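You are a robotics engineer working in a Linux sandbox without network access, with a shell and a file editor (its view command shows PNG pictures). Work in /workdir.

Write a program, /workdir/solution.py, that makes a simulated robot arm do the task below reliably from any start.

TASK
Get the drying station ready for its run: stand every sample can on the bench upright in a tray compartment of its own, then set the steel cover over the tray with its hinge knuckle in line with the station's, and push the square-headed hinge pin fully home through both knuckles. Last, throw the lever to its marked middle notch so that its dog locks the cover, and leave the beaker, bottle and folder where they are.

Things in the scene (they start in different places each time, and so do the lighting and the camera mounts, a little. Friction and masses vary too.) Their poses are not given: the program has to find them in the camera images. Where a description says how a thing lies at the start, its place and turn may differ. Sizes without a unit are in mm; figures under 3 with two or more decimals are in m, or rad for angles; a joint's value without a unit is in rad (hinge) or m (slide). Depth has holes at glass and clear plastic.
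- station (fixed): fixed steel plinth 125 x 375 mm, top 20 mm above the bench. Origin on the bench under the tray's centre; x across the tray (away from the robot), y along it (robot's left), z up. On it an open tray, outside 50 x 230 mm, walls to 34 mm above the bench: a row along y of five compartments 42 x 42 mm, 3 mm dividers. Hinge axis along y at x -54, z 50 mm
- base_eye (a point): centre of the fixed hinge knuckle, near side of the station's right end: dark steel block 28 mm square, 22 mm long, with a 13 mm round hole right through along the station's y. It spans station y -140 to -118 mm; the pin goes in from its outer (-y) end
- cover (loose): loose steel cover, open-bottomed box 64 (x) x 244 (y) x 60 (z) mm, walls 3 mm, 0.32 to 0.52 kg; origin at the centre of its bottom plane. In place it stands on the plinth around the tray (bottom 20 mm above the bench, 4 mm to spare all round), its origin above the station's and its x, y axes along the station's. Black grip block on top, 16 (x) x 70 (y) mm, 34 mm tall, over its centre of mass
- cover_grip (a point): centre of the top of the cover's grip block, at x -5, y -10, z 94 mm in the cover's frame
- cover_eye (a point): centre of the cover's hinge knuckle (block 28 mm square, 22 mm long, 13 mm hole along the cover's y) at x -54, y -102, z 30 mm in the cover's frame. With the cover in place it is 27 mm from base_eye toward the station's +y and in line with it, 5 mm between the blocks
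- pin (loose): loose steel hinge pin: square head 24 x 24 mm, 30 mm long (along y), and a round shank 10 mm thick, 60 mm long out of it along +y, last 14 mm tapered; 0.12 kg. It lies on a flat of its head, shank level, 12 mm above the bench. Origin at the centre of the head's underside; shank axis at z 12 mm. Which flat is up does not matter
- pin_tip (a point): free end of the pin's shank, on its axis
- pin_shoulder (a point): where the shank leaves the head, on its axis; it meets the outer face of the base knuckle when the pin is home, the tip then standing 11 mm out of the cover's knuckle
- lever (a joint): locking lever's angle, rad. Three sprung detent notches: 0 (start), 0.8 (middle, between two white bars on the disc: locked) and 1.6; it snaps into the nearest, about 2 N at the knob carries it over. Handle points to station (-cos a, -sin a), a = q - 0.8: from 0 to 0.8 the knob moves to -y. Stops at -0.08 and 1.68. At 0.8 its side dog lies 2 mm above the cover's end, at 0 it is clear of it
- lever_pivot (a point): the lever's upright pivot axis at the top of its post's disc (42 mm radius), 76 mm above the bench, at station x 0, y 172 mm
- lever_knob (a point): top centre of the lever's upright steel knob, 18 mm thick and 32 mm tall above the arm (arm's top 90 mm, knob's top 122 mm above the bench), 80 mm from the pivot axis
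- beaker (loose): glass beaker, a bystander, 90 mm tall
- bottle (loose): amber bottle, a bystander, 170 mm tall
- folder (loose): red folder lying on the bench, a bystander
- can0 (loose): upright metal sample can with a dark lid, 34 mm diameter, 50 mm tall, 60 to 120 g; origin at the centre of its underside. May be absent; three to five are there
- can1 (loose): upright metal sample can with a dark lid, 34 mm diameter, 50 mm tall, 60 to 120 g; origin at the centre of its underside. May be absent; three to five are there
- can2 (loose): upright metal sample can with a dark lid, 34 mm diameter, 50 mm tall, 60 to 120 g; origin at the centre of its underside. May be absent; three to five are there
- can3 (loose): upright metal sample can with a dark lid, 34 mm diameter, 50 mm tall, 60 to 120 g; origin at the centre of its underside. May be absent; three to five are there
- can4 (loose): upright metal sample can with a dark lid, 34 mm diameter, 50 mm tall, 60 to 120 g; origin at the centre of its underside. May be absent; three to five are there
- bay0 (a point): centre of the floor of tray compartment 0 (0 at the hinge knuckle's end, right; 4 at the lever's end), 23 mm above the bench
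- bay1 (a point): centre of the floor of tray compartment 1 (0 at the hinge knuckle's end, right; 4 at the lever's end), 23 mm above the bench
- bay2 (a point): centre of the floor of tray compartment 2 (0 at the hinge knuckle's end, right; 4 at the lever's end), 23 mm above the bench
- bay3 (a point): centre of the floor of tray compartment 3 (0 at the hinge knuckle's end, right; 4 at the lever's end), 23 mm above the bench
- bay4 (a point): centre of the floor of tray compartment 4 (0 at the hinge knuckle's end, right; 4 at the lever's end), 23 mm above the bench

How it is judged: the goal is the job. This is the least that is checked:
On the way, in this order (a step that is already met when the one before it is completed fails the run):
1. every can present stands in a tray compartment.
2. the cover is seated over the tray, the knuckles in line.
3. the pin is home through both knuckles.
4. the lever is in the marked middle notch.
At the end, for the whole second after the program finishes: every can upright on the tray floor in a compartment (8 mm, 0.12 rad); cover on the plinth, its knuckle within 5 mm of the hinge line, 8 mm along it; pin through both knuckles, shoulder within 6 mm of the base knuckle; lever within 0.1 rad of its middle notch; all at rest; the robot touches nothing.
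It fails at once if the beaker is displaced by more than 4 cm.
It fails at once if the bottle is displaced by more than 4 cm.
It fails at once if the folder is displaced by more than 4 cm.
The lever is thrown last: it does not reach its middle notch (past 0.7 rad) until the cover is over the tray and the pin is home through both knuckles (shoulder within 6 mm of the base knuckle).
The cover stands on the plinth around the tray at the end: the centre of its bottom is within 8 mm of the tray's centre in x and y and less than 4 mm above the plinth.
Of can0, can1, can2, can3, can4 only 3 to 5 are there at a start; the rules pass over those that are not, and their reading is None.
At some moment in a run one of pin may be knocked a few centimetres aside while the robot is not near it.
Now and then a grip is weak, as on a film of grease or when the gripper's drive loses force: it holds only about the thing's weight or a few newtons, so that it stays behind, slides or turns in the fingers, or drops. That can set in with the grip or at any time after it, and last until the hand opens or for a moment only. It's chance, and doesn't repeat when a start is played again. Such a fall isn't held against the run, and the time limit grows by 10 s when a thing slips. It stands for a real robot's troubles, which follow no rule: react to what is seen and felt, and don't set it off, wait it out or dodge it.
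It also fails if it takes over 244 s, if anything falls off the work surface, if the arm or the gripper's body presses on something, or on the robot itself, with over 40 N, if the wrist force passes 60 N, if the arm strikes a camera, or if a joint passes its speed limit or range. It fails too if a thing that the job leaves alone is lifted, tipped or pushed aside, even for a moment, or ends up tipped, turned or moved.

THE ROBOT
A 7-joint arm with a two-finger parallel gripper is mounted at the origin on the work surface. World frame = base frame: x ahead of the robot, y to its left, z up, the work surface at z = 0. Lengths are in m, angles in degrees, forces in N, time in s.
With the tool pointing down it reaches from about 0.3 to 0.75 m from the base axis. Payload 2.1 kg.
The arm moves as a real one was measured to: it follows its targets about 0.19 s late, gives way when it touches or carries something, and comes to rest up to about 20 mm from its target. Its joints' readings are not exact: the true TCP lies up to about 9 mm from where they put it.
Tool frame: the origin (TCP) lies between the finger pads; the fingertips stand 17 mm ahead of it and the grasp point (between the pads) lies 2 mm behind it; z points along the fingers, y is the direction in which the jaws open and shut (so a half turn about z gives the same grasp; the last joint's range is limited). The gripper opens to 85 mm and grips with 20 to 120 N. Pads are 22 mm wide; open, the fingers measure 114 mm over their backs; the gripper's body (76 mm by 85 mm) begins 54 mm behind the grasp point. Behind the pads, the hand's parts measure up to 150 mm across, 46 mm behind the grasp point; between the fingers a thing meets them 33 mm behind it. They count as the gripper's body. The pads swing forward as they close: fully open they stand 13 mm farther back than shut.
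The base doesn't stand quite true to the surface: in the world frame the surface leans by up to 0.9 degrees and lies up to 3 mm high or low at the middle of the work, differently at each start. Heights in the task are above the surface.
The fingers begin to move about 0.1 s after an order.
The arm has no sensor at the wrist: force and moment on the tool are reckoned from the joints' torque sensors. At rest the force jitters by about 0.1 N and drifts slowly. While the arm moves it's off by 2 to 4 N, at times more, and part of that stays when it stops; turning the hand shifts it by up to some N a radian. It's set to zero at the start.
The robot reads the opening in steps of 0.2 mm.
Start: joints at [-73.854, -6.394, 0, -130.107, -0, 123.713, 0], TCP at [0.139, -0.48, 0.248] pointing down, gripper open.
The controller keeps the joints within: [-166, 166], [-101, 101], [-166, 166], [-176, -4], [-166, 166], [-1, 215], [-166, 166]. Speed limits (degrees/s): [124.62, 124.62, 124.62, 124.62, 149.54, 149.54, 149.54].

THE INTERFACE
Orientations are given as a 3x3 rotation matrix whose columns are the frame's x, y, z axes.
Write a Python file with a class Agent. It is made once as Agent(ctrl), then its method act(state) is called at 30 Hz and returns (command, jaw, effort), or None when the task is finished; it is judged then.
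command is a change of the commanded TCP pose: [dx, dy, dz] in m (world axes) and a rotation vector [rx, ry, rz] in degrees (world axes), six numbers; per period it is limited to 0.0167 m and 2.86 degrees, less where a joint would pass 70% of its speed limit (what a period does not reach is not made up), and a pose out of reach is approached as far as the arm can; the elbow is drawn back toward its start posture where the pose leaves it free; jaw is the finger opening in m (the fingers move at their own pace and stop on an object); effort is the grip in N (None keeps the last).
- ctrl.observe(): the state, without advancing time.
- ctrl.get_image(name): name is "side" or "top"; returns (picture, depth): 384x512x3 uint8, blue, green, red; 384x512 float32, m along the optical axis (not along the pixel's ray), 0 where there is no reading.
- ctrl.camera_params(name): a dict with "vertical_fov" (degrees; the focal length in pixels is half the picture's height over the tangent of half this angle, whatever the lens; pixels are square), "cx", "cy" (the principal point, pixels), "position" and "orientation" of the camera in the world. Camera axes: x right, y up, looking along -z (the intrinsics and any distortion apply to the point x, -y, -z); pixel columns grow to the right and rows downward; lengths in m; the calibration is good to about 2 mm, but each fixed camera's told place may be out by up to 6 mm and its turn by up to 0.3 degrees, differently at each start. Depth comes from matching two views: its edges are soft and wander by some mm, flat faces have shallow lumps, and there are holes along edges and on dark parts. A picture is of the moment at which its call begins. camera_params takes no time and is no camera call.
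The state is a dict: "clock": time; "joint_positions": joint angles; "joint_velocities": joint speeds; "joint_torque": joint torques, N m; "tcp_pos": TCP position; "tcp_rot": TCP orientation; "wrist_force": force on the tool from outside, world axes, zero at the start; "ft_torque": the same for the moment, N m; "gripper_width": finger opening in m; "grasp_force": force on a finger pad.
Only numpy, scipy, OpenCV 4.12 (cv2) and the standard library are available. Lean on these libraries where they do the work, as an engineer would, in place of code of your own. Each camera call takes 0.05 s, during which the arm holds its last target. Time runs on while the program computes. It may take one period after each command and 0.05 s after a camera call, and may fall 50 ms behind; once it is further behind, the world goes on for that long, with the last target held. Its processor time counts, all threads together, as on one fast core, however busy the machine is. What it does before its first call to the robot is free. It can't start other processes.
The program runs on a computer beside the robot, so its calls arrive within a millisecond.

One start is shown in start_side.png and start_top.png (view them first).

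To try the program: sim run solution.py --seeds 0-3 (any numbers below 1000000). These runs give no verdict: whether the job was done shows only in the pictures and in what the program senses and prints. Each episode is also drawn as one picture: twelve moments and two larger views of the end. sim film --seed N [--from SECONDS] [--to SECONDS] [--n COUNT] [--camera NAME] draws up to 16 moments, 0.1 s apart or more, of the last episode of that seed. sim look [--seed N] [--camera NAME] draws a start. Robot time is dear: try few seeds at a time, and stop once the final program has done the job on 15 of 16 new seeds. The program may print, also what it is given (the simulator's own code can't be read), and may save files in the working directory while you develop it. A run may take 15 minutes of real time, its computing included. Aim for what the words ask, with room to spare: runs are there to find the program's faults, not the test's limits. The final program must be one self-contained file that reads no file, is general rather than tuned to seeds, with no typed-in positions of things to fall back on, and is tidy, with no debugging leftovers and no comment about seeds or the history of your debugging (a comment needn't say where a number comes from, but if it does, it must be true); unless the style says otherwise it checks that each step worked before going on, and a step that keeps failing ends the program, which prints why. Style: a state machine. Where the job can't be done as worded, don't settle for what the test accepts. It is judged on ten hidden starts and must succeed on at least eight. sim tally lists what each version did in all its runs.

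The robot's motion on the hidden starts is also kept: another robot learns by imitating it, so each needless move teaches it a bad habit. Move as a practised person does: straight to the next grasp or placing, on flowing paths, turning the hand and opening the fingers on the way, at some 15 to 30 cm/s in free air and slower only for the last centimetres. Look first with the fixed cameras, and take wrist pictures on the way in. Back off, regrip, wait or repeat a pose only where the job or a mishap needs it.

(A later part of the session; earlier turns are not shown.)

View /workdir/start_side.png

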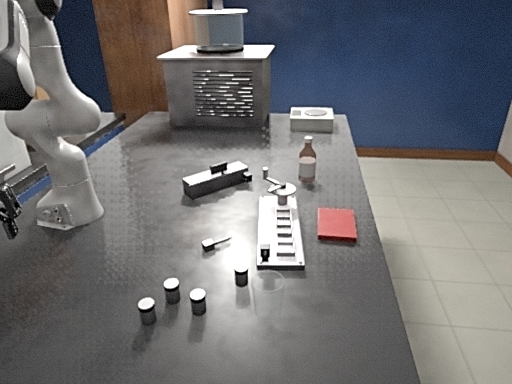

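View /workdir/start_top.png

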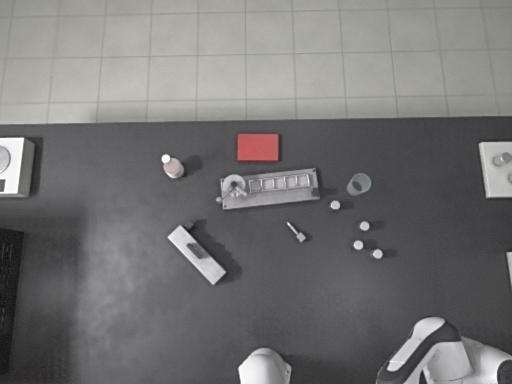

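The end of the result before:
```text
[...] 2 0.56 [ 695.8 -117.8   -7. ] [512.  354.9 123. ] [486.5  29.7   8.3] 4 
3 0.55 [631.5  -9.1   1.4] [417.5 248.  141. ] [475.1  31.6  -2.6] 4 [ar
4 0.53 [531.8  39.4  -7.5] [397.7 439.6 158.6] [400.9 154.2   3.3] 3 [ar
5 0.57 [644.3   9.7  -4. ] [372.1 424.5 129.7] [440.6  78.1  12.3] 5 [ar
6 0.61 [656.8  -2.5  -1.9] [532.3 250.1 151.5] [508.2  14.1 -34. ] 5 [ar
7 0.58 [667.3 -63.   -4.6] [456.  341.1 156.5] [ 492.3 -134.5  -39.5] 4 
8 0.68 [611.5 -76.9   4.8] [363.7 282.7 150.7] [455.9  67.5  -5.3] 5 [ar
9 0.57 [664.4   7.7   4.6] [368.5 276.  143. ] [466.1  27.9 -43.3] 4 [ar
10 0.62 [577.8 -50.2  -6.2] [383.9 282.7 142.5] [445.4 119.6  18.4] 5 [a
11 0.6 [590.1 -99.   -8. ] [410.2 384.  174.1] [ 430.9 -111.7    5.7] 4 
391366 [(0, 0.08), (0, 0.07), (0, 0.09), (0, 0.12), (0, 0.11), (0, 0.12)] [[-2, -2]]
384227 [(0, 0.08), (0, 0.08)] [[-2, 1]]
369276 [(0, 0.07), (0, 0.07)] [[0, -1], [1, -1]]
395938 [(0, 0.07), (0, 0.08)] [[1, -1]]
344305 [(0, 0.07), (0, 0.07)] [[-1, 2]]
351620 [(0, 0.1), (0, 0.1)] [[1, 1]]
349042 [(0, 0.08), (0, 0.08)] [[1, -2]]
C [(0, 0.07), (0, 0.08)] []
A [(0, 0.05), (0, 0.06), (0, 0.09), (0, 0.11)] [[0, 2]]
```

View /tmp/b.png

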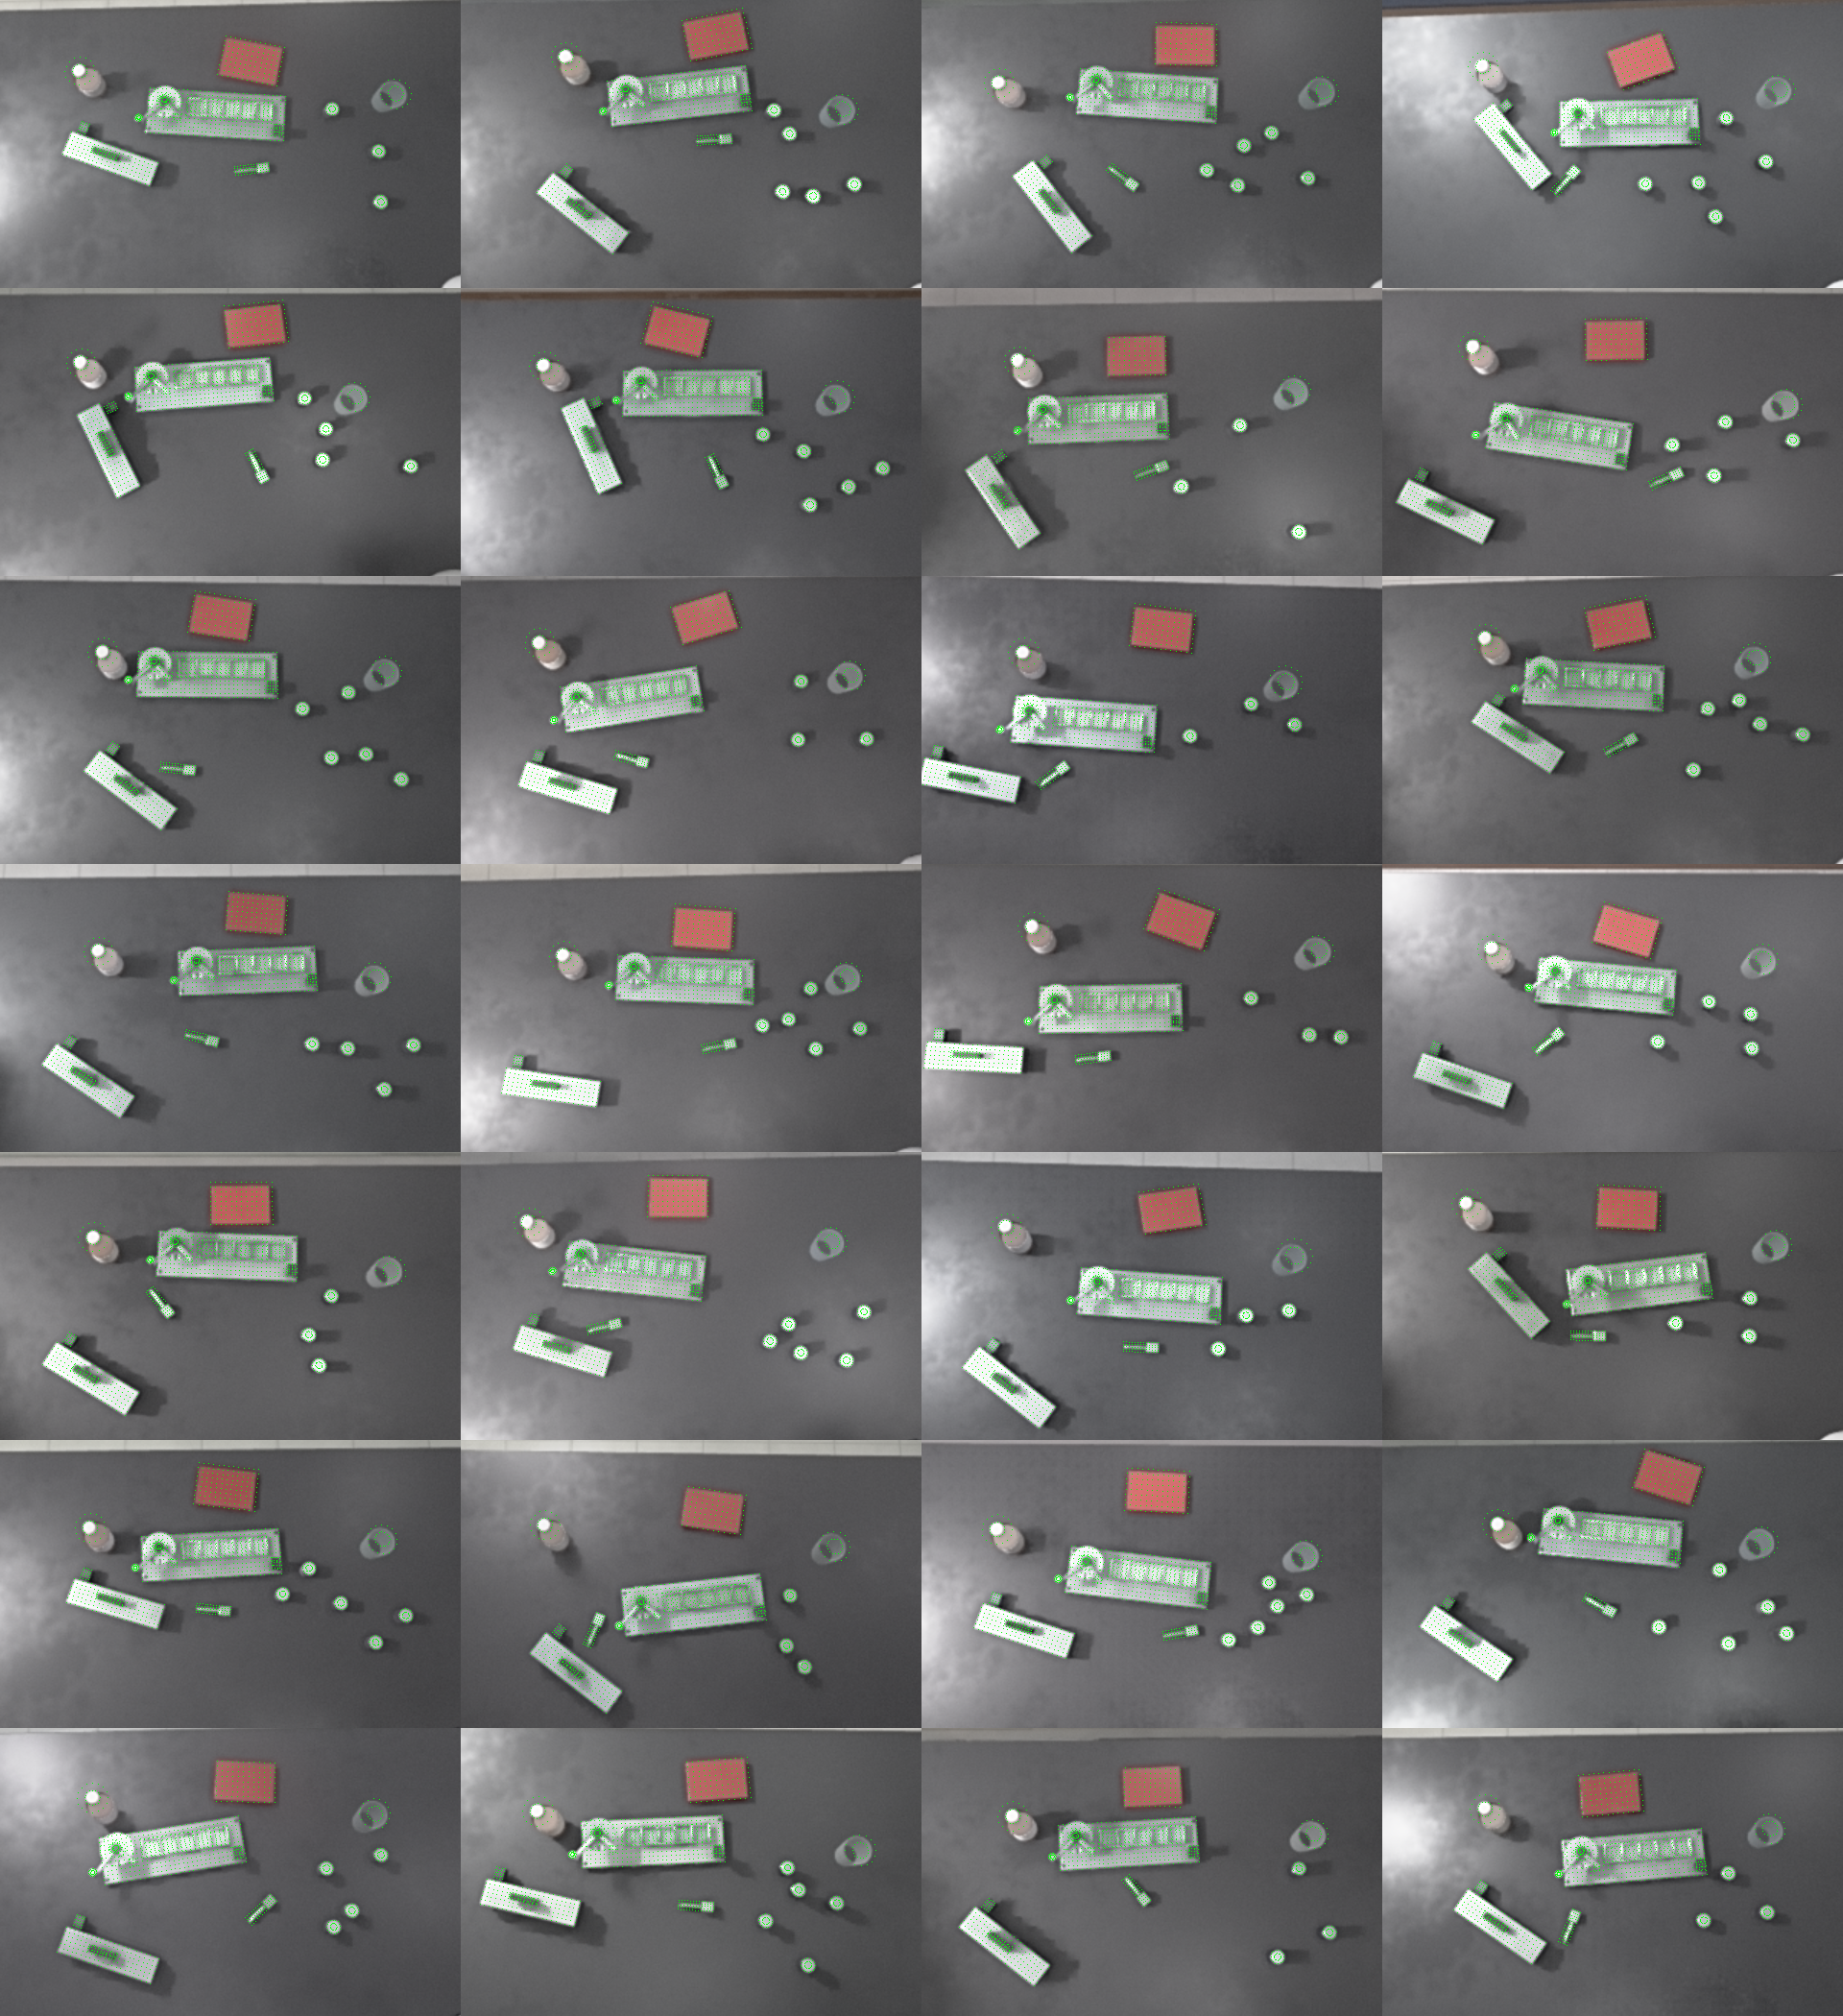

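```bash
cd /workdir && wc -l solution.py && sed -n 1,700p solution.py
```

```bash
cd /workdir && sed -n 700,1100p solution.py
```

```bash
cd /workdir && sed -n 1100,1500p solution.py; cat dev/wrap.py; sim tally
```

```text
1359 solution.py
"""Load the drying station: cans into the tray, cover on, hinge pin home, lever to its middle notch.

All planning is done in the scene frame: the top camera's frame, levelled so that the bench is z = 0.
The arm's readings are tied to that frame by watching the dark cap on its wrist and what it holds.
Lengths are in m and angles in rad. A pose is a 4x4 matrix.
"""
from collections import Counter, deque, namedtuple
from functools import cached_property

import cv2
import numpy as np
from scipy import ndimage
from scipy.optimize import least_squares
from scipy.spatial.transform import Rotation

cv2.setNumThreads(1)

# Station, in its own frame.
PLINTH_CENTRE = np.array([-0.014, 0.0372])
PLINTH_HALF = np.array([0.0625, 0.1875])
PLINTH_TOP, TRAY_FLOOR, TRAY_RIM = 0.020, 0.023, 0.034
BAY_Y = 0.045 * np.arange(-2, 3)
HINGE_X, HINGE_Z, KNUCKLE_FACE = -0.054, 0.050, -0.140
PIVOT_Y, KNOB_ARM, KNOB_RADIUS, KNOB_TOP, LOCKED = 0.172, 0.080, 0.009, 0.122, 0.8

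# Loose things, in their own frames.
CAN_RADIUS, CAN_HEIGHT = 0.017, 0.050
COVER_HEIGHT = 0.060
COVER_GRIP, COVER_EYE, GRIP_WIDTH = np.array([-0.005, -0.010, 0.094]), np.array([-0.054, -0.102, 0.030]), 0.016
HEAD_WIDTH, PIN_AXIS, PIN_SHOULDER, PIN_LENGTH = 0.024, 0.012, 0.015, 0.060

# Robot.
PERIOD, LAG = 1 / 30, 0.21
LINKS = [(0, 0.333, 0), (0, 0, -90), (0, 0.316, 90), (0.0825, 0, 90), (-0.0825, 0.384, -90), (0, 0, 90), (0.088, 0, 90)]
CAP_RADIUS, CAP_DOME = 0.0325, 0.0054
CAP_OUTWARD, CAP_SIDEWAYS, CAP_BEHIND_TCP = 0.0002, -0.0053, 0.3365
USUAL_JOINT_OFFSETS = np.array([0, 0.003, 0.0064, -0.0042, 0.0015, -0.0014, 0.0205])
JOINT_FRICTION = np.array([0.4, 1.85, 0.3, 1.38, 0.5, 0.4, 0.3])
JOINT_STIFFNESS = np.diag([40.0, 30, 50, 25, 35, 25, 10])
JOINT_DAMPING = np.array([2.7, 4.0, 3.3, 3.3, 2.0, 1.3, 0.7])
TOOL_STIFFNESS = np.diag([750.0, 750, 750, 15, 15, 15])
DOWN = np.diag([1.0, -1, -1, 1])
UP = np.array([0.0, 0, 1])
SPEED, TURN_SPEED = 0.20, np.radians(52)

HEAD_SAG = 0.0015  # allowance for the head tipping in the holes' play, its top then standing out more than its shoulder
PIN_TOLERANCE = 0.0035
MAX_TRIES, TIME_LIMIT = 5, 236


class Mishap(Exception):
    """A step did not go as planned."""


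class Stop(Exception):
    """The job cannot be finished."""


# ---------------------------------------------------------------- geometry

def pose(x=0.0, y=0.0, z=0.0, yaw=0.0, pitch=0.0, roll=0.0):
    T = np.eye(4)
    T[:3, :3] = Rotation.from_euler("ZYX", [yaw, pitch, roll]).as_matrix()
    T[:3, 3] = x, y, z
    return T


def coords(T):
    return np.r_[T[:3, 3], Rotation.from_matrix(T[:3, :3]).as_euler("ZYX")]


def transform(T, points):
    return np.asarray(points) @ T[:3, :3].T + T[:3, 3]


def local(T, points):
    return (np.asarray(points) - T[:3, 3]) @ T[:3, :3]


def difference(A, B):
    """Shift and rotation vector that take pose B to pose A."""
    return np.r_[A[:3, 3] - B[:3, 3], Rotation.from_matrix(A[:3, :3] @ B[:3, :3].T).as_rotvec()]


def displaced(T, twist):
    out = T.copy()
    out[:3, 3] += twist[:3]
    out[:3, :3] = Rotation.from_rotvec(twist[3:]).as_matrix() @ T[:3, :3]
    return out


def wrap(angle):
    return (angle + np.pi) % (2 * np.pi) - np.pi


def ease(u):
    return u * u * (3 - 2 * u)


def patch(x0, x1, y0, y1, z, step=0.008):
    """A level grid of points."""
    x, y = np.meshgrid(np.linspace(x0, x1, int((x1 - x0) / step) + 2), np.linspace(y0, y1, int((y1 - y0) / step) + 2))
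    return np.c_[x.ravel(), y.ravel(), np.full(x.size, z)]


def circle(radius, z, count=32):
    """Outline of a circle: rows of a point and its outward normal."""
    angle = np.linspace(0, 2 * np.pi, count, endpoint=False)
    normal = np.c_[np.cos(angle), np.sin(angle), np.zeros(count)]
    return np.c_[radius * normal + z * UP, normal]


def disc(centre, radius, z):
    return np.vstack([circle(r, z, 16)[:, :3] for r in (radius, radius / 2)]) + [centre[0], centre[1], 0]


def edges(z, *segments):
    """Outline of straight edges (x0, y0, x1, y1), each with the outside to its right."""
    rows = []
    for segment in segments:
        a, b = np.reshape(segment, (2, 2))
        length = np.linalg.norm(b - a)
        count = int(length / 0.003) + 2
        dx, dy = (b - a) / length
        rows.append(np.c_[np.linspace(a, b, count), np.tile([z, dy, -dx, 0], (count, 1))])
    return np.vstack(rows)


# Edges and faces that the cameras look for; the plinth's are about its own centre.
PLINTH_OUTLINE = edges(PLINTH_TOP, (-0.0625, 0.17, -0.0625, -0.14), (0.0625, -0.17, 0.0625, 0.08),
                       (0, -0.1875, 0.05, -0.1875), (-0.035, 0.1875, -0.055, 0.1875), (0.02, 0.1875, 0, 0.1875))
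COVER_SIDES = [edges(COVER_HEIGHT, segment) for segment in (
    (-0.032, 0.116, -0.032, 0.04), (-0.032, -0.04, -0.032, -0.116), (0.032, -0.116, 0.032, -0.04),
    (0.032, 0.04, 0.032, 0.116), (-0.026, -0.122, 0.026, -0.122), (0.026, 0.122, -0.026, 0.122))]
COVER_OUTLINE = np.vstack(COVER_SIDES)
COVER_ENDS = [patch(-0.016, 0.016, y, y + 0.04, COVER_HEIGHT, 0.007) for y in (-0.105, 0.055)]
HEAD_OUTLINE = edges(HEAD_WIDTH, (-0.012, 0.011, -0.012, -0.011), (0.012, -0.011, 0.012, 0.011),
                     (-0.009, -0.015, 0.009, -0.015))
PIN_OUTLINE = np.vstack([HEAD_OUTLINE, edges(PIN_AXIS, (-0.005, 0.06, -0.005, 0.022), (0.005, 0.022, 0.005, 0.06))])
CAN_OUTLINE = circle(CAN_RADIUS, CAN_HEIGHT)
CAP_OUTLINE = circle(CAP_RADIUS, 0, 60)

# Where the hand takes things, and the held things as boxes like those of hand_boxes().
CAN_GRASP = 0.038
COVER_GRASP = pose(*COVER_GRIP[:2], 0.083, -np.pi / 2) @ DOWN
PIN_GRASP = pose(0, -0.002, 0.021, -np.pi / 2) @ DOWN
LOAD_BOXES = {"can": (0.017, 0.017, -CAN_GRASP), "lying can": (0.027, 0.017, -0.023),
              "cover": (0.133, 0.06, -0.083), "pin": (0.078, 0.012, -0.021)}


def knob_position(q):
    return np.array([-KNOB_ARM * np.cos(q - LOCKED), PIVOT_Y - KNOB_ARM * np.sin(q - LOCKED), KNOB_TOP])


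# ---------------------------------------------------------------- cameras

Fit = namedtuple("Fit", "pose share excess_length")


class Camera:
    def __init__(self, ctrl, name):
        self.ctrl, self.name = ctrl, name
        params = ctrl.camera_params(name)
        self.focal = 192 / np.tan(np.radians(params["vertical_fov"]) / 2)
        self.centre = np.array([params["cx"], params["cy"]])
        self.pose = np.eye(4)
        self.pose[:3, :3] = params["orientation"] @ DOWN[:3, :3]
        self.pose[:3, 3] = params["position"]
        v, u = np.mgrid[:384, :512]
        self.rays = np.dstack([(np.dstack([u, v]) - self.centre) / self.focal, np.ones(u.shape)]).astype(np.float32)

    def project(self, points):
        p = local(self.pose, points)
        return (p[..., :2] / p[..., 2:] * self.focal + self.centre).astype(np.float32)

    def on_level(self, rays, z):
        """Where rays in the camera's frame meet the level z."""
        direction = rays @ self.pose[:3, :3].T
        return self.pose[:3, 3] + direction * (z - self.pose[2, 3]) / direction[..., 2:]

    def across(self, point, axis):
        """The direction in space that a picture measures when it seems to measure along a level axis."""
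        ray = point - self.pose[:3, 3]
        return axis - UP * (axis @ ray) / ray[2]

    def look(self, count=1):
        return View(self, [self.ctrl.get_image(self.name) for _ in range(count)])

    def level(self, view):
        """Move the camera's pose so that the bench in the view becomes z = 0; returns that move."""
        p = transform(self.pose, (self.rays * view.depth[..., None])[::3, ::3])
        p = p[(abs(p[..., 2]) < 0.025) & (abs(p[..., 0] - 0.5) < 0.27) & (abs(p[..., 1]) < 0.5)]
        design, keep = np.c_[p[:, 0] - 0.5, p[:, 1], np.ones(len(p))], np.ones(len(p), bool)
        for tolerance in (0.012, 0.008, 0.006, 0.006):
            plane = np.linalg.lstsq(design[keep], p[keep, 2], rcond=None)[0]
            keep = abs(design @ plane - p[:, 2]) < tolerance
        move = pose(0.5) @ np.linalg.inv(pose(0.5, 0, plane[2], 0, -plane[0], plane[1]))
        self.pose = move @ self.pose
        return move


class View:
    """The mean of some pictures from one camera. Depth holes are NaN."""

    def __init__(self, camera, shots):
        self.camera = camera
        self.colour = sum(picture.astype(np.float32) for picture, _ in shots) / len(shots)
        self.grey = cv2.cvtColor(self.colour, cv2.COLOR_BGR2GRAY)
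        readings = sum((depth > 0).astype(np.float32) for _, depth in shots)
        self.depth = sum(depth for _, depth in shots) / np.where(readings > 0, readings, np.float32("nan"))

    @cached_property
    def points(self):
        return cv2.transform(self.camera.rays * self.depth[..., None], self.camera.pose[:3])

    def sample(self, image, points, interpolation=cv2.INTER_CUBIC):
        pixels = self.camera.project(points)
        values = cv2.remap(image, pixels.reshape(-1, pixels.shape[-2], 2), None, interpolation)
        return values.reshape(pixels.shape[:-1])

    def surface(self, points):
        """What the camera sees on its lines of sight through the points."""
        eye = self.camera.pose[:3, 3]
        ratio = self.sample(self.depth, points, cv2.INTER_NEAREST) / local(self.camera.pose, points)[..., 2]
        return eye + (points - eye) * ratio[..., None]

    def excess(self, points):
        """Median height of the seen surface over the points; NaN where depth has too many holes."""
        rise = self.surface(points)[:, 2] - points[:, 2]
        return np.nanmedian(rise) if np.isfinite(rise).mean() > 0.4 else np.nan

    def hidden(self, points):
        """Whether the arm is in front of the points."""
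        rise = self.surface(points)[:, 2] - points[:, 2]
        return (rise > 0.07).mean() > 0.03 or np.isnan(rise).mean() > 0.5

    def find_edges(self, T, outline, reach, polarity=1):
        """How far outside each point of the outline the strongest edge lies, and whether one is seen at all."""
        steps = np.arange(-reach - 0.003, reach + 0.003, 0.0004)
        lines = transform(T, outline[:, None, :3] + steps[:, None] * outline[:, None, 3:])
        slope = -polarity * ndimage.gaussian_filter1d(self.sample(self.grey, lines), 3, axis=1, order=1)[:, 7:-7]
        blocked = (self.surface(lines)[..., 2] > lines[..., 2] + 0.07).any(axis=1)
        return steps[7:-7][slope.argmax(axis=1)], (slope.max(axis=1) > 0.4) & ~blocked

    def fit(self, T, outline, reaches, polarity=1):
        """Slide and turn pose T in its xy plane until the outline lies on the picture's edges.

        Polarity is 1 for a thing brighter than its surroundings and -1 for a darker one.
        Returns the pose, the share of the outline that was found and how much too long the thing seems.
        """
        points, normals = outline[:, :3], outline[:, 3:]
        design = np.c_[normals[:, :2], np.cross(points, normals)[:, 2], normals[:, :2] ** 2]
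        prior = np.diag([0.02, 0.02, 0.002, 0.5, 0.5])
        for reach in reaches:
            offsets, seen = self.find_edges(T, outline, reach, polarity)
            if seen.sum() < 8:
                return Fit(T, 0.0, 0.0)
            jacobian, target = np.vstack([design[seen], prior]), np.r_[offsets[seen], np.zeros(5)]
            best = least_squares(lambda d: jacobian @ d - target, np.zeros(5), lambda d: jacobian.copy(),
                                 loss="cauchy", f_scale=reach / 5, x_scale="jac", max_nfev=12)
            T = T @ pose(best.x[0], best.x[1], 0, best.x[2])
        return Fit(T, np.sum(abs(best.fun[:-5]) < 0.0015) / len(outline), 2 * best.x[4])


def blobs(mask, least):
    """Masks of the connected parts with at least so many pixels, largest first."""
    _, labels, stats, _ = cv2.connectedComponentsWithStats(mask.astype(np.uint8), connectivity=4)
    areas = stats[:, cv2.CC_STAT_AREA]
    return [labels == i for i in np.argsort(-areas) if i > 0 and areas[i] >= least]


def peaks(points, height, least, most):
    """Place and height of the separate summits of a height image, highest first."""
    summits = (height > least) & (height < most) & (height >= cv2.dilate(height, np.ones((9, 9), np.uint8)))
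    found = []
    for v, u in np.argwhere(summits)[np.argsort(-height[summits])]:
        around = points[max(v - 1, 0):v + 2, max(u - 1, 0):u + 2].reshape(-1, 3)
        place = np.nanmedian(around, axis=0)
        if np.isfinite(place).all() and not any(near(place, other, 0.034) for other, _ in found):
            found.append((place, height[v, u]))
    return found


def morph(mask, operation, size):
    kernel = cv2.getStructuringElement(cv2.MORPH_ELLIPSE, (size, size))
    return cv2.morphologyEx(mask.astype(np.uint8), operation, kernel) > 0


def bounding_box(xy):
    """Pose (y along the long side), width and length of the smallest rectangle around the points."""
    centre, (width, length), angle = cv2.minAreaRect(xy.astype(np.float32))
    if width > length:
        width, length, angle = length, width, angle + 90
    return pose(*centre, 0, np.radians(angle)), width, length


def within(p, x0, x1, y0, y1):
    return (p[..., 0] > x0) & (p[..., 0] < x1) & (p[..., 1] > y0) & (p[..., 1] < y1)


def near(p, centre, radius):
    return np.hypot(p[..., 0] - centre[0], p[..., 1] - centre[1]) < radius


def work_area(p):
    return within(p, 0.15, 0.92, -0.66, 0.66)


# ---------------------------------------------------------------- scene

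Can = namedtuple("Can", "pose lying")
Cylinder = namedtuple("Cylinder", "centre radius height")


class Scene:
    """Where things are, as last seen."""

    def __init__(self, view):
        p = view.points
        red = morph(view.colour[..., 2] > 1.5 * view.colour[..., 1], cv2.MORPH_OPEN, 5)
        folder = blobs(red & work_area(p) & (p[..., 2] < 0.04), 200)
        self.folder = bounding_box(p[folder[0]][:, :2]) if folder else None
        self.station, self.scale_error = self.find_station(view, ~morph(red, cv2.MORPH_DILATE, 7))
        self.vessels = self.find_vessels(view)
        self.cover = self.pin = self.pin_out = None
        self.cans, self.filled, self.seated, self.can_count = [], set(), False, 0

    @staticmethod
    def find_station(view, allowed):
        p = view.points
        low = allowed & work_area(p) & (p[..., 2] > 0.012) & (p[..., 2] < 0.036)
        parts = blobs(morph(morph(low, cv2.MORPH_CLOSE, 3), cv2.MORPH_OPEN, 11), 1000)
        if not parts:
            raise Mishap("the station is not to be seen")
        # The lever hides one end of the plinth, so the guess is laid against the other.
        box, _, length = bounding_box(p[parts[0] & low][:, :2])
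        guesses = [box @ pose(yaw=turn) @ pose(y=PLINTH_HALF[1] - length / 2) for turn in (0, np.pi)]
        lever = disc([-PLINTH_CENTRE[0], PIVOT_Y - PLINTH_CENTRE[1]], 0.03, 0.076)
        guess = max(guesses, key=lambda T: np.sum(abs(view.surface(transform(T, lever))[:, 2] - 0.08) < 0.02))
        plinth, share, excess_length = view.fit(guess, PLINTH_OUTLINE, (0.016, 0.008, 0.004, 0.004))
< truncated lines 342-438 >
...)
            if share > 0.4 and view.excess(transform(cover, marks[-30:])) > -0.022:
                return cover
        return None

    def unexplained(self, view, mask):
        """The part of the mask that the cover and the standing cans do not account for."""
        if self.cover is not None:
            c = cv2.transform(view.points, np.linalg.inv(self.cover)[:3])
            mask = mask & ~within(c, -0.043, 0.043, -0.133, 0.133) & ~within(c, -0.078, -0.03, -0.123, -0.081)
        for T in [can.pose for can in self.cans if not can.lying] + [self.bay(index) for index in self.filled]:
            mask = mask & ~near(view.points, T[:3, 3], 0.026)
        return mask

    def can_tops(self, view, mask, rise, least, most):
        """Middle and height of each summit that is broad enough for a can, the floor under it and its area in pixels."""
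        p, mask, tops = view.points, self.unexplained(view, mask), []
        height = cv2.blur(np.where(mask, np.nan_to_num(rise), 0).astype(np.float32), (3, 3))
        for peak, level in peaks(p, height, least, most):
            top = p[mask & near(p, peak, 0.045 if level < 0.04 else 0.03) & (rise > 0.72 * level)]
            if len(top) >= 25:
                centre = np.r_[np.median(top[:, :2], axis=0), np.percentile(top[:, 2], 70)]
                if not any(near(centre, other[0], 0.03) for other in tops):
                    tops.append((centre, float(self.support(local(self.station, centre))), len(top)))
        return tops

    def find_standing_cans(self, view, mask, rise):
        cans = []
        for (x, y, z), floor, _ in self.can_tops(view, mask, rise, 0.036, 0.09):
            base = pose(x, y, floor if abs(z - floor - CAN_HEIGHT) < 0.007 else z - CAN_HEIGHT)
            fitted, share, _ = view.fit(base, CAN_OUTLINE, (0.009, 0.005, 0.003))
            if z - floor > 0.041 and (share > 0.6 or floor > 0):
                cans.append(Can(pose(*(fitted if share > 0.6 else base)[:3, 3]), False))
        return cans

    def find_lying_cans(self, view, mask, rise):
        """Each one's pose is under its middle, x toward the lid."""
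        cans = []
        for (x, y, z), floor, area in self.can_tops(view, mask, rise, 0.02, 0.046):
            if area < 45:
                continue
            # The shine on the body runs along the axis.
            T = pose(x, y, max(z - 2 * CAN_RADIUS, floor - 0.008) if floor else 0)
            grid = np.dstack([*np.meshgrid(*[np.linspace(-0.012, 0.012, 13)] * 2), np.full((13, 13), 0.03)])
            gy, gx = np.gradient(view.sample(view.grey, transform(T, grid)))
            T = T @ pose(yaw=0.5 * np.arctan2(2 * np.sum(gx * gy), np.sum(gx ** 2 - gy ** 2)) + np.pi / 2)
            # The 42 mm of bright body lie off centre, and beyond the dark lid comes its bright rim. One sample per mm.
            strip = np.dstack([*np.meshgrid(np.arange(-50, 51) / 1000, np.arange(-8, 9, 2) / 1000), np.full((9, 101), 0.03)])
            grey = view.sample(view.grey, transform(T, strip)).mean(axis=0)
            slope = ndimage.gaussian_filter1d(grey, 1.5, order=1)
            body = max(range(38, 63), key=lambda i: slope[i - 21] - slope[i + 21])
            rim = {end: grey[body + 30 * end] - (grey[body + 25 * end] + grey[body + 35 * end]) / 2 for end in (1, -1)}
            lid = 1 if (50 - body) / 4 + (rim[1] - rim[-1]) / 15 > 0 else -1
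            cans.append(Can(T @ pose((body - 50 + 4 * lid) / 1000, yaw=0 if lid > 0 else np.pi), True))
        return cans

    def find_pin(self, view, mask, rise):
        """A head with a thin shank out of it, and clear bench around both."""
        mask = self.unexplained(view, mask) & ~morph(rise > 0.1, cv2.MORPH_DILATE, 7)
        rise = np.where(mask, np.nan_to_num(rise), 0).astype(np.float32)
        shank = patch(-0.002, 0.002, 0.026, 0.062, PIN_AXIS + 0.004, 0.004)
        beside = np.vstack([shank + [side, 0.008, -0.016] for side in (-0.018, 0.018)])
        turns = np.array([pose(yaw=yaw)[:3, :3] for yaw in np.radians(np.arange(0, 360, 6))])
        fits = []
        for head, _ in peaks(view.points, cv2.blur(rise, (5, 5)), 0.012, 0.03):
            base = np.r_[head[:2], self.support(local(self.station, head))]
            on, off = (view.sample(rise, base + part @ turns.transpose(0, 2, 1), cv2.INTER_LINEAR) for part in (shank, beside))
            ridge = np.percentile(on, 25, axis=1) - off.mean(axis=1)
            guess = pose(*base, np.radians(6 * ridge.argmax()))
            if ridge.max() > 0.002 and abs(view.excess(transform(guess, shank))) < 0.016:
                fits += [view.fit(guess @ pose(yaw=turn), PIN_OUTLINE, (0.008, 0.005, 0.003)) for turn in (-0.1, 0.1)]
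        best = max(fits, key=lambda fit: fit.share, default=None)
        return best.pose if best and best.share > 0.7 else None

    def find_pin_on_hinge(self, view):
        """How far the pin stands out of the hinge, or None if it is not there."""
        home, top = self.pin_home(), patch(-0.004, 0.004, -0.008, 0.008, HEAD_WIDTH, 0.003)
        fits = []
        for out in np.arange(0.002, 0.05, 0.006):
            if abs(view.excess(transform(home @ pose(y=-out), top)) + 0.004) < 0.011:
                fits.append(view.fit(home @ pose(y=-out), HEAD_OUTLINE, (0.006, 0.004, 0.003)))
        ends = [(fit.share, -local(home, fit.pose[:3, 3])[1]) for fit in fits if fit.share > 0.5]
        return max(ends)[1] - HEAD_SAG if ends else None

    def track(self, view):
        """Follow the cans and the pin where the arm does not hide them."""
        for i, can in enumerate(self.cans):
            if not can.lying and not view.hidden(transform(can.pose, disc((0, 0), 0.03, CAN_HEIGHT))):
                fitted, share, _ = view.fit(can.pose, CAN_OUTLINE, (0.008, 0.004))
                if share > 0.75:
                    self.cans[i] = Can(pose(*fitted[:3, 3]), False)
        if self.pin is not None:
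            if view.hidden(transform(self.pin, patch(-0.018, 0.018, -0.022, 0.07, PIN_AXIS))):
                return
            fitted, share, _ = view.fit(self.pin, PIN_OUTLINE, (0.005, 0.003))
            if share > 0.7:
                self.pin = fitted
                return
        self.pin = self.find_pin(view, *self.loose(view))

    def pin_left(self, before, now):
        """Whether bare bench shows where an earlier view from the same camera showed the pin's head."""
        around = transform(self.pin, patch(-0.025, 0.025, -0.03, 0.03, HEAD_WIDTH, 0.003))
        head = abs(before.surface(around)[:, 2] - HEAD_WIDTH) < 0.009
        return head.sum() > 10 and np.mean(now.surface(around)[head, 2] < 0.008) > 0.4

    def bay_state(self, view, index):
        """'can' for a can standing on the compartment's floor, else 'empty', 'hidden' or 'wrong'."""
        lid = transform(self.bay(index), disc((0, 0), 0.008, CAN_HEIGHT))
        rise = view.excess(lid)
        if np.isnan(rise) or view.hidden(transform(self.bay(index), disc((0, 0), 0.026, CAN_HEIGHT))):
            return "hidden"
        grey = view.sample(view.grey, lid)
        if -0.014 < rise < 0.006 and grey.std() < 0.08 * grey.mean():  # a lid is evenly bright, a can's side is not
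            return "can"
        return "empty" if rise < -0.03 else "wrong"

    def cover_state(self, view, tolerance=0.008):
        """'seated', 'wrong' or 'hidden', by the height of the cover's two ends."""
        ends = [transform(self.seat(), end) for end in COVER_ENDS]
        rises = [view.excess(end) for end in ends if not view.hidden(end)]
        if any(abs(rise) > tolerance for rise in rises):
            return "wrong"
        return "seated" if len(rises) == 2 else "hidden"

    def cover_on_station(self):
        rim = local(self.station, transform(self.cover, COVER_OUTLINE[:, :3]))
        return self.cover[2, 3] > 0.008 or bool(self.support(rim).any())

    def notch(self, view):
        """The notch in which the lever's knob is seen, or None."""
        p = view.points
        s = local(self.station, p[(p[..., 2] > 0.087) & (p[..., 2] < 0.13)])
        counts = {q: near(s, knob_position(q), 0.028).sum() for q in (0.0, LOCKED, 2 * LOCKED)}
        best = max(counts, key=counts.get)
        return best if counts[best] > 5 else None

    def obstacles(self, without=None):
        """Points on the tops of everything but the thing at the pose `without`."""
        station = [patch(*(PLINTH_CENTRE[0] + PLINTH_HALF[0] * np.array([-1, 1])),
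                         *(PLINTH_CENTRE[1] + PLINTH_HALF[1] * np.array([-1, 1])), PLINTH_TOP, 0.012),
                   patch(-0.025, 0.025, -0.115, 0.115, TRAY_RIM, 0.012),
                   patch(HINGE_X - 0.014, HINGE_X + 0.014, KNUCKLE_FACE, KNUCKLE_FACE + 0.022, HINGE_Z + 0.014),
                   disc((0, PIVOT_Y), 0.042, 0.076), disc((0, PIVOT_Y), 0.014, 0.094),
                   patch(-0.05, -0.035, 0.128, 0.143, 0.088), disc(knob_position(0), KNOB_RADIUS, KNOB_TOP)]
        station += [disc((0, BAY_Y[index]), CAN_RADIUS, TRAY_FLOOR + CAN_HEIGHT) for index in self.filled]
        parts = [transform(self.station, np.vstack(station))] + [disc(*vessel) for vessel in self.vessels]
        if self.folder:
            box, width, length = self.folder
            parts.append(transform(box, patch(-width / 2, width / 2, -length / 2, length / 2, 0.022, 0.015)))
        things = [(can.pose, disc((0, 0), CAN_RADIUS, CAN_HEIGHT)) for can in self.cans]
        things.append((self.pin, patch(-0.012, 0.012, -0.015, 0.075, HEAD_WIDTH)))
        things.append((self.cover, np.vstack([patch(-0.032, 0.032, -0.122, 0.122, COVER_HEIGHT, 0.012),
                                              patch(-0.008, 0.008, -0.035, 0.035, 0) + COVER_GRIP,
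                                              patch(-0.014, 0.014, -0.011, 0.011, 0.014) + COVER_EYE])))
        return np.vstack(parts + [transform(T, top) for T, top in things if T is not None and T is not without])


# ---------------------------------------------------------------- hand clearance

def hand_boxes(opening):
    """The downward hand as boxes open at the top: half sizes along tool x and y, and the underside over the TCP."""
    half = opening / 2
    return [(0.011, half + 0.009, -0.017), (0.016, half + 0.018, 0.012), (0.02, half + 0.033, 0.026),
            (0.02, 0.075, 0.042), (0.04, 0.044, 0.052), (0.1, 0.1, 0.15)]


def box_gaps(points, where, boxes):
    """Level distance from each box to each point, and the point's depth under the box's underside."""
    c, s = np.cos(where[3]), np.sin(where[3])
    offset = points - where[:3]
    across, boxes = abs(offset[:, :2] @ [[c, -s], [s, c]]), np.array(boxes)
    outside = np.maximum(across - boxes[:, None, :2], 0)
    return np.hypot(outside[..., 0], outside[..., 1]), boxes[:, 2:] - offset[:, 2]


def clearance(points, where, opening):
    points = points[near(points, where, 0.16)]
    level, below = box_gaps(points, where, hand_boxes(opening))
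    return np.hypot(level, np.maximum(below, 0)).min(initial=1.0)


def travel_height(points, start, end, boxes):
    """Lowest TCP height at which the boxes pass over all the points on the way."""
    points = points[near(points, (start + end) / 2, np.linalg.norm((end - start)[:2]) / 2 + 0.17)]
    height = -min(box[2] for box in boxes)
    for where in np.linspace(start, end, 14):
        level, below = box_gaps(points, where, boxes)
        height = max(height, (where[2] - below)[level < 0.02].max(initial=0.0))
    return height


# ---------------------------------------------------------------- robot

class Reading:
    """The arm's own account of one moment, in the scene frame."""

    def __init__(self, state, to_scene):
        tool = np.eye(4)
        tool[:3, :3], tool[:3, 3] = state["tcp_rot"], state["tcp_pos"]
        self.tool = to_scene @ tool
        frames = [to_scene]
        for (a, d, twist), q in zip(LINKS, np.radians(state["joint_positions"])):
            ct, st, c, s = np.cos(np.radians(twist)), np.sin(np.radians(twist)), np.cos(q), np.sin(q)
            frames.append(frames[-1] @ [[c, -s, 0, a], [s * ct, c * ct, -st, -d * st], [s * st, c * st, ct, d * ct], [0, 0, 0, 1]])
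        frames = np.array(frames[1:])
        self.origins, self.axes = frames[:, :3, 3], frames[:, :3, 2]

    def jacobian(self, point):
        return np.vstack([np.cross(self.axes, point - self.origins).T, self.axes.T])

    def sensitivity(self, point):
        """How a point of the hand moves with the scene's shift, turn and scale and with the joints' offsets."""
        arm, rigid = point - [0.5, 0, 0], np.eye(6)
        rigid[:3, 3:] = np.cross(np.eye(3), arm).T
        return np.c_[rigid, np.r_[arm, 0, 0, 0], self.jacobian(point)]


class HandEye:
    """Kalman filter for the errors between the arm's readings and the scene."""

    def __init__(self):
        self.errors = np.r_[np.zeros(7), USUAL_JOINT_OFFSETS]
        self.covariance = np.diag(np.r_[[0.006] * 3, [0.003] * 3, 0.004, [0.0025] * 7] ** 2)

    def hand(self, reading):
        return displaced(reading.tool, reading.sensitivity(reading.tool[:3, 3]) @ self.errors)

    def update(self, row, surprise, sigma):
        spread = row @ self.covariance @ row + sigma ** 2
        if surprise ** 2 < 12 * spread:
            gain = self.covariance @ row / spread
            self.errors = self.errors + gain * surprise
            self.covariance = self.covariance - np.outer(gain, gain) * spread

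    def sight_scale(self, error):
        self.update(np.eye(len(self.errors))[6], error, 0.0015)

    def in_hand(self, hold):
        """A held thing's grasp frame in the hand. The pads centre and square it; otherwise it stays as it lay."""
        x, _, z, _, pitch, _ = coords(np.linalg.inv(self.hand(hold.reading)) @ hold.grasp)
        return pose(x, 0, z, 0, pitch)

    def sight_held(self, hold, reading, point, axis, surprise, sigma):
        """Take in that a point of the held thing lay farther along an axis than was reckoned."""
        carried = reading.tool[:3, :3] @ np.diag([1, 0, 1]) @ hold.reading.tool[:3, :3].T
        rows = reading.sensitivity(point)[:3] - carried @ hold.reading.sensitivity(hold.grasp[:3, 3])[:3]
        self.update(axis @ rows, surprise, sigma)

    def sight_cap(self, view, reading):
        """Take in where the top camera sees the dark cap on the wrist, above the last joint."""
        outward = (reading.origins[6] - reading.origins[5]) / LINKS[6][0]
        off_axis = pose(*(CAP_OUTWARD * outward + CAP_SIDEWAYS * np.cross(outward, reading.axes[6])))

        def expected():
            return off_axis @ self.hand(reading) @ pose(z=-CAP_BEHIND_TCP) @ DOWN

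        unsure = self.covariance[0, 0] > 0.0055 ** 2
        cap, share, _ = view.fit(expected(), CAP_OUTLINE, (0.016, 0.008, 0.004) if unsure else (0.006, 0.004), polarity=-1)
        if share < 0.5:
            return
        rise = view.excess(transform(cap, disc((0, 0), 0.02, CAP_DOME)))
        centre = cap[:3, 3]
        rows = reading.sensitivity(centre)[:3]
```

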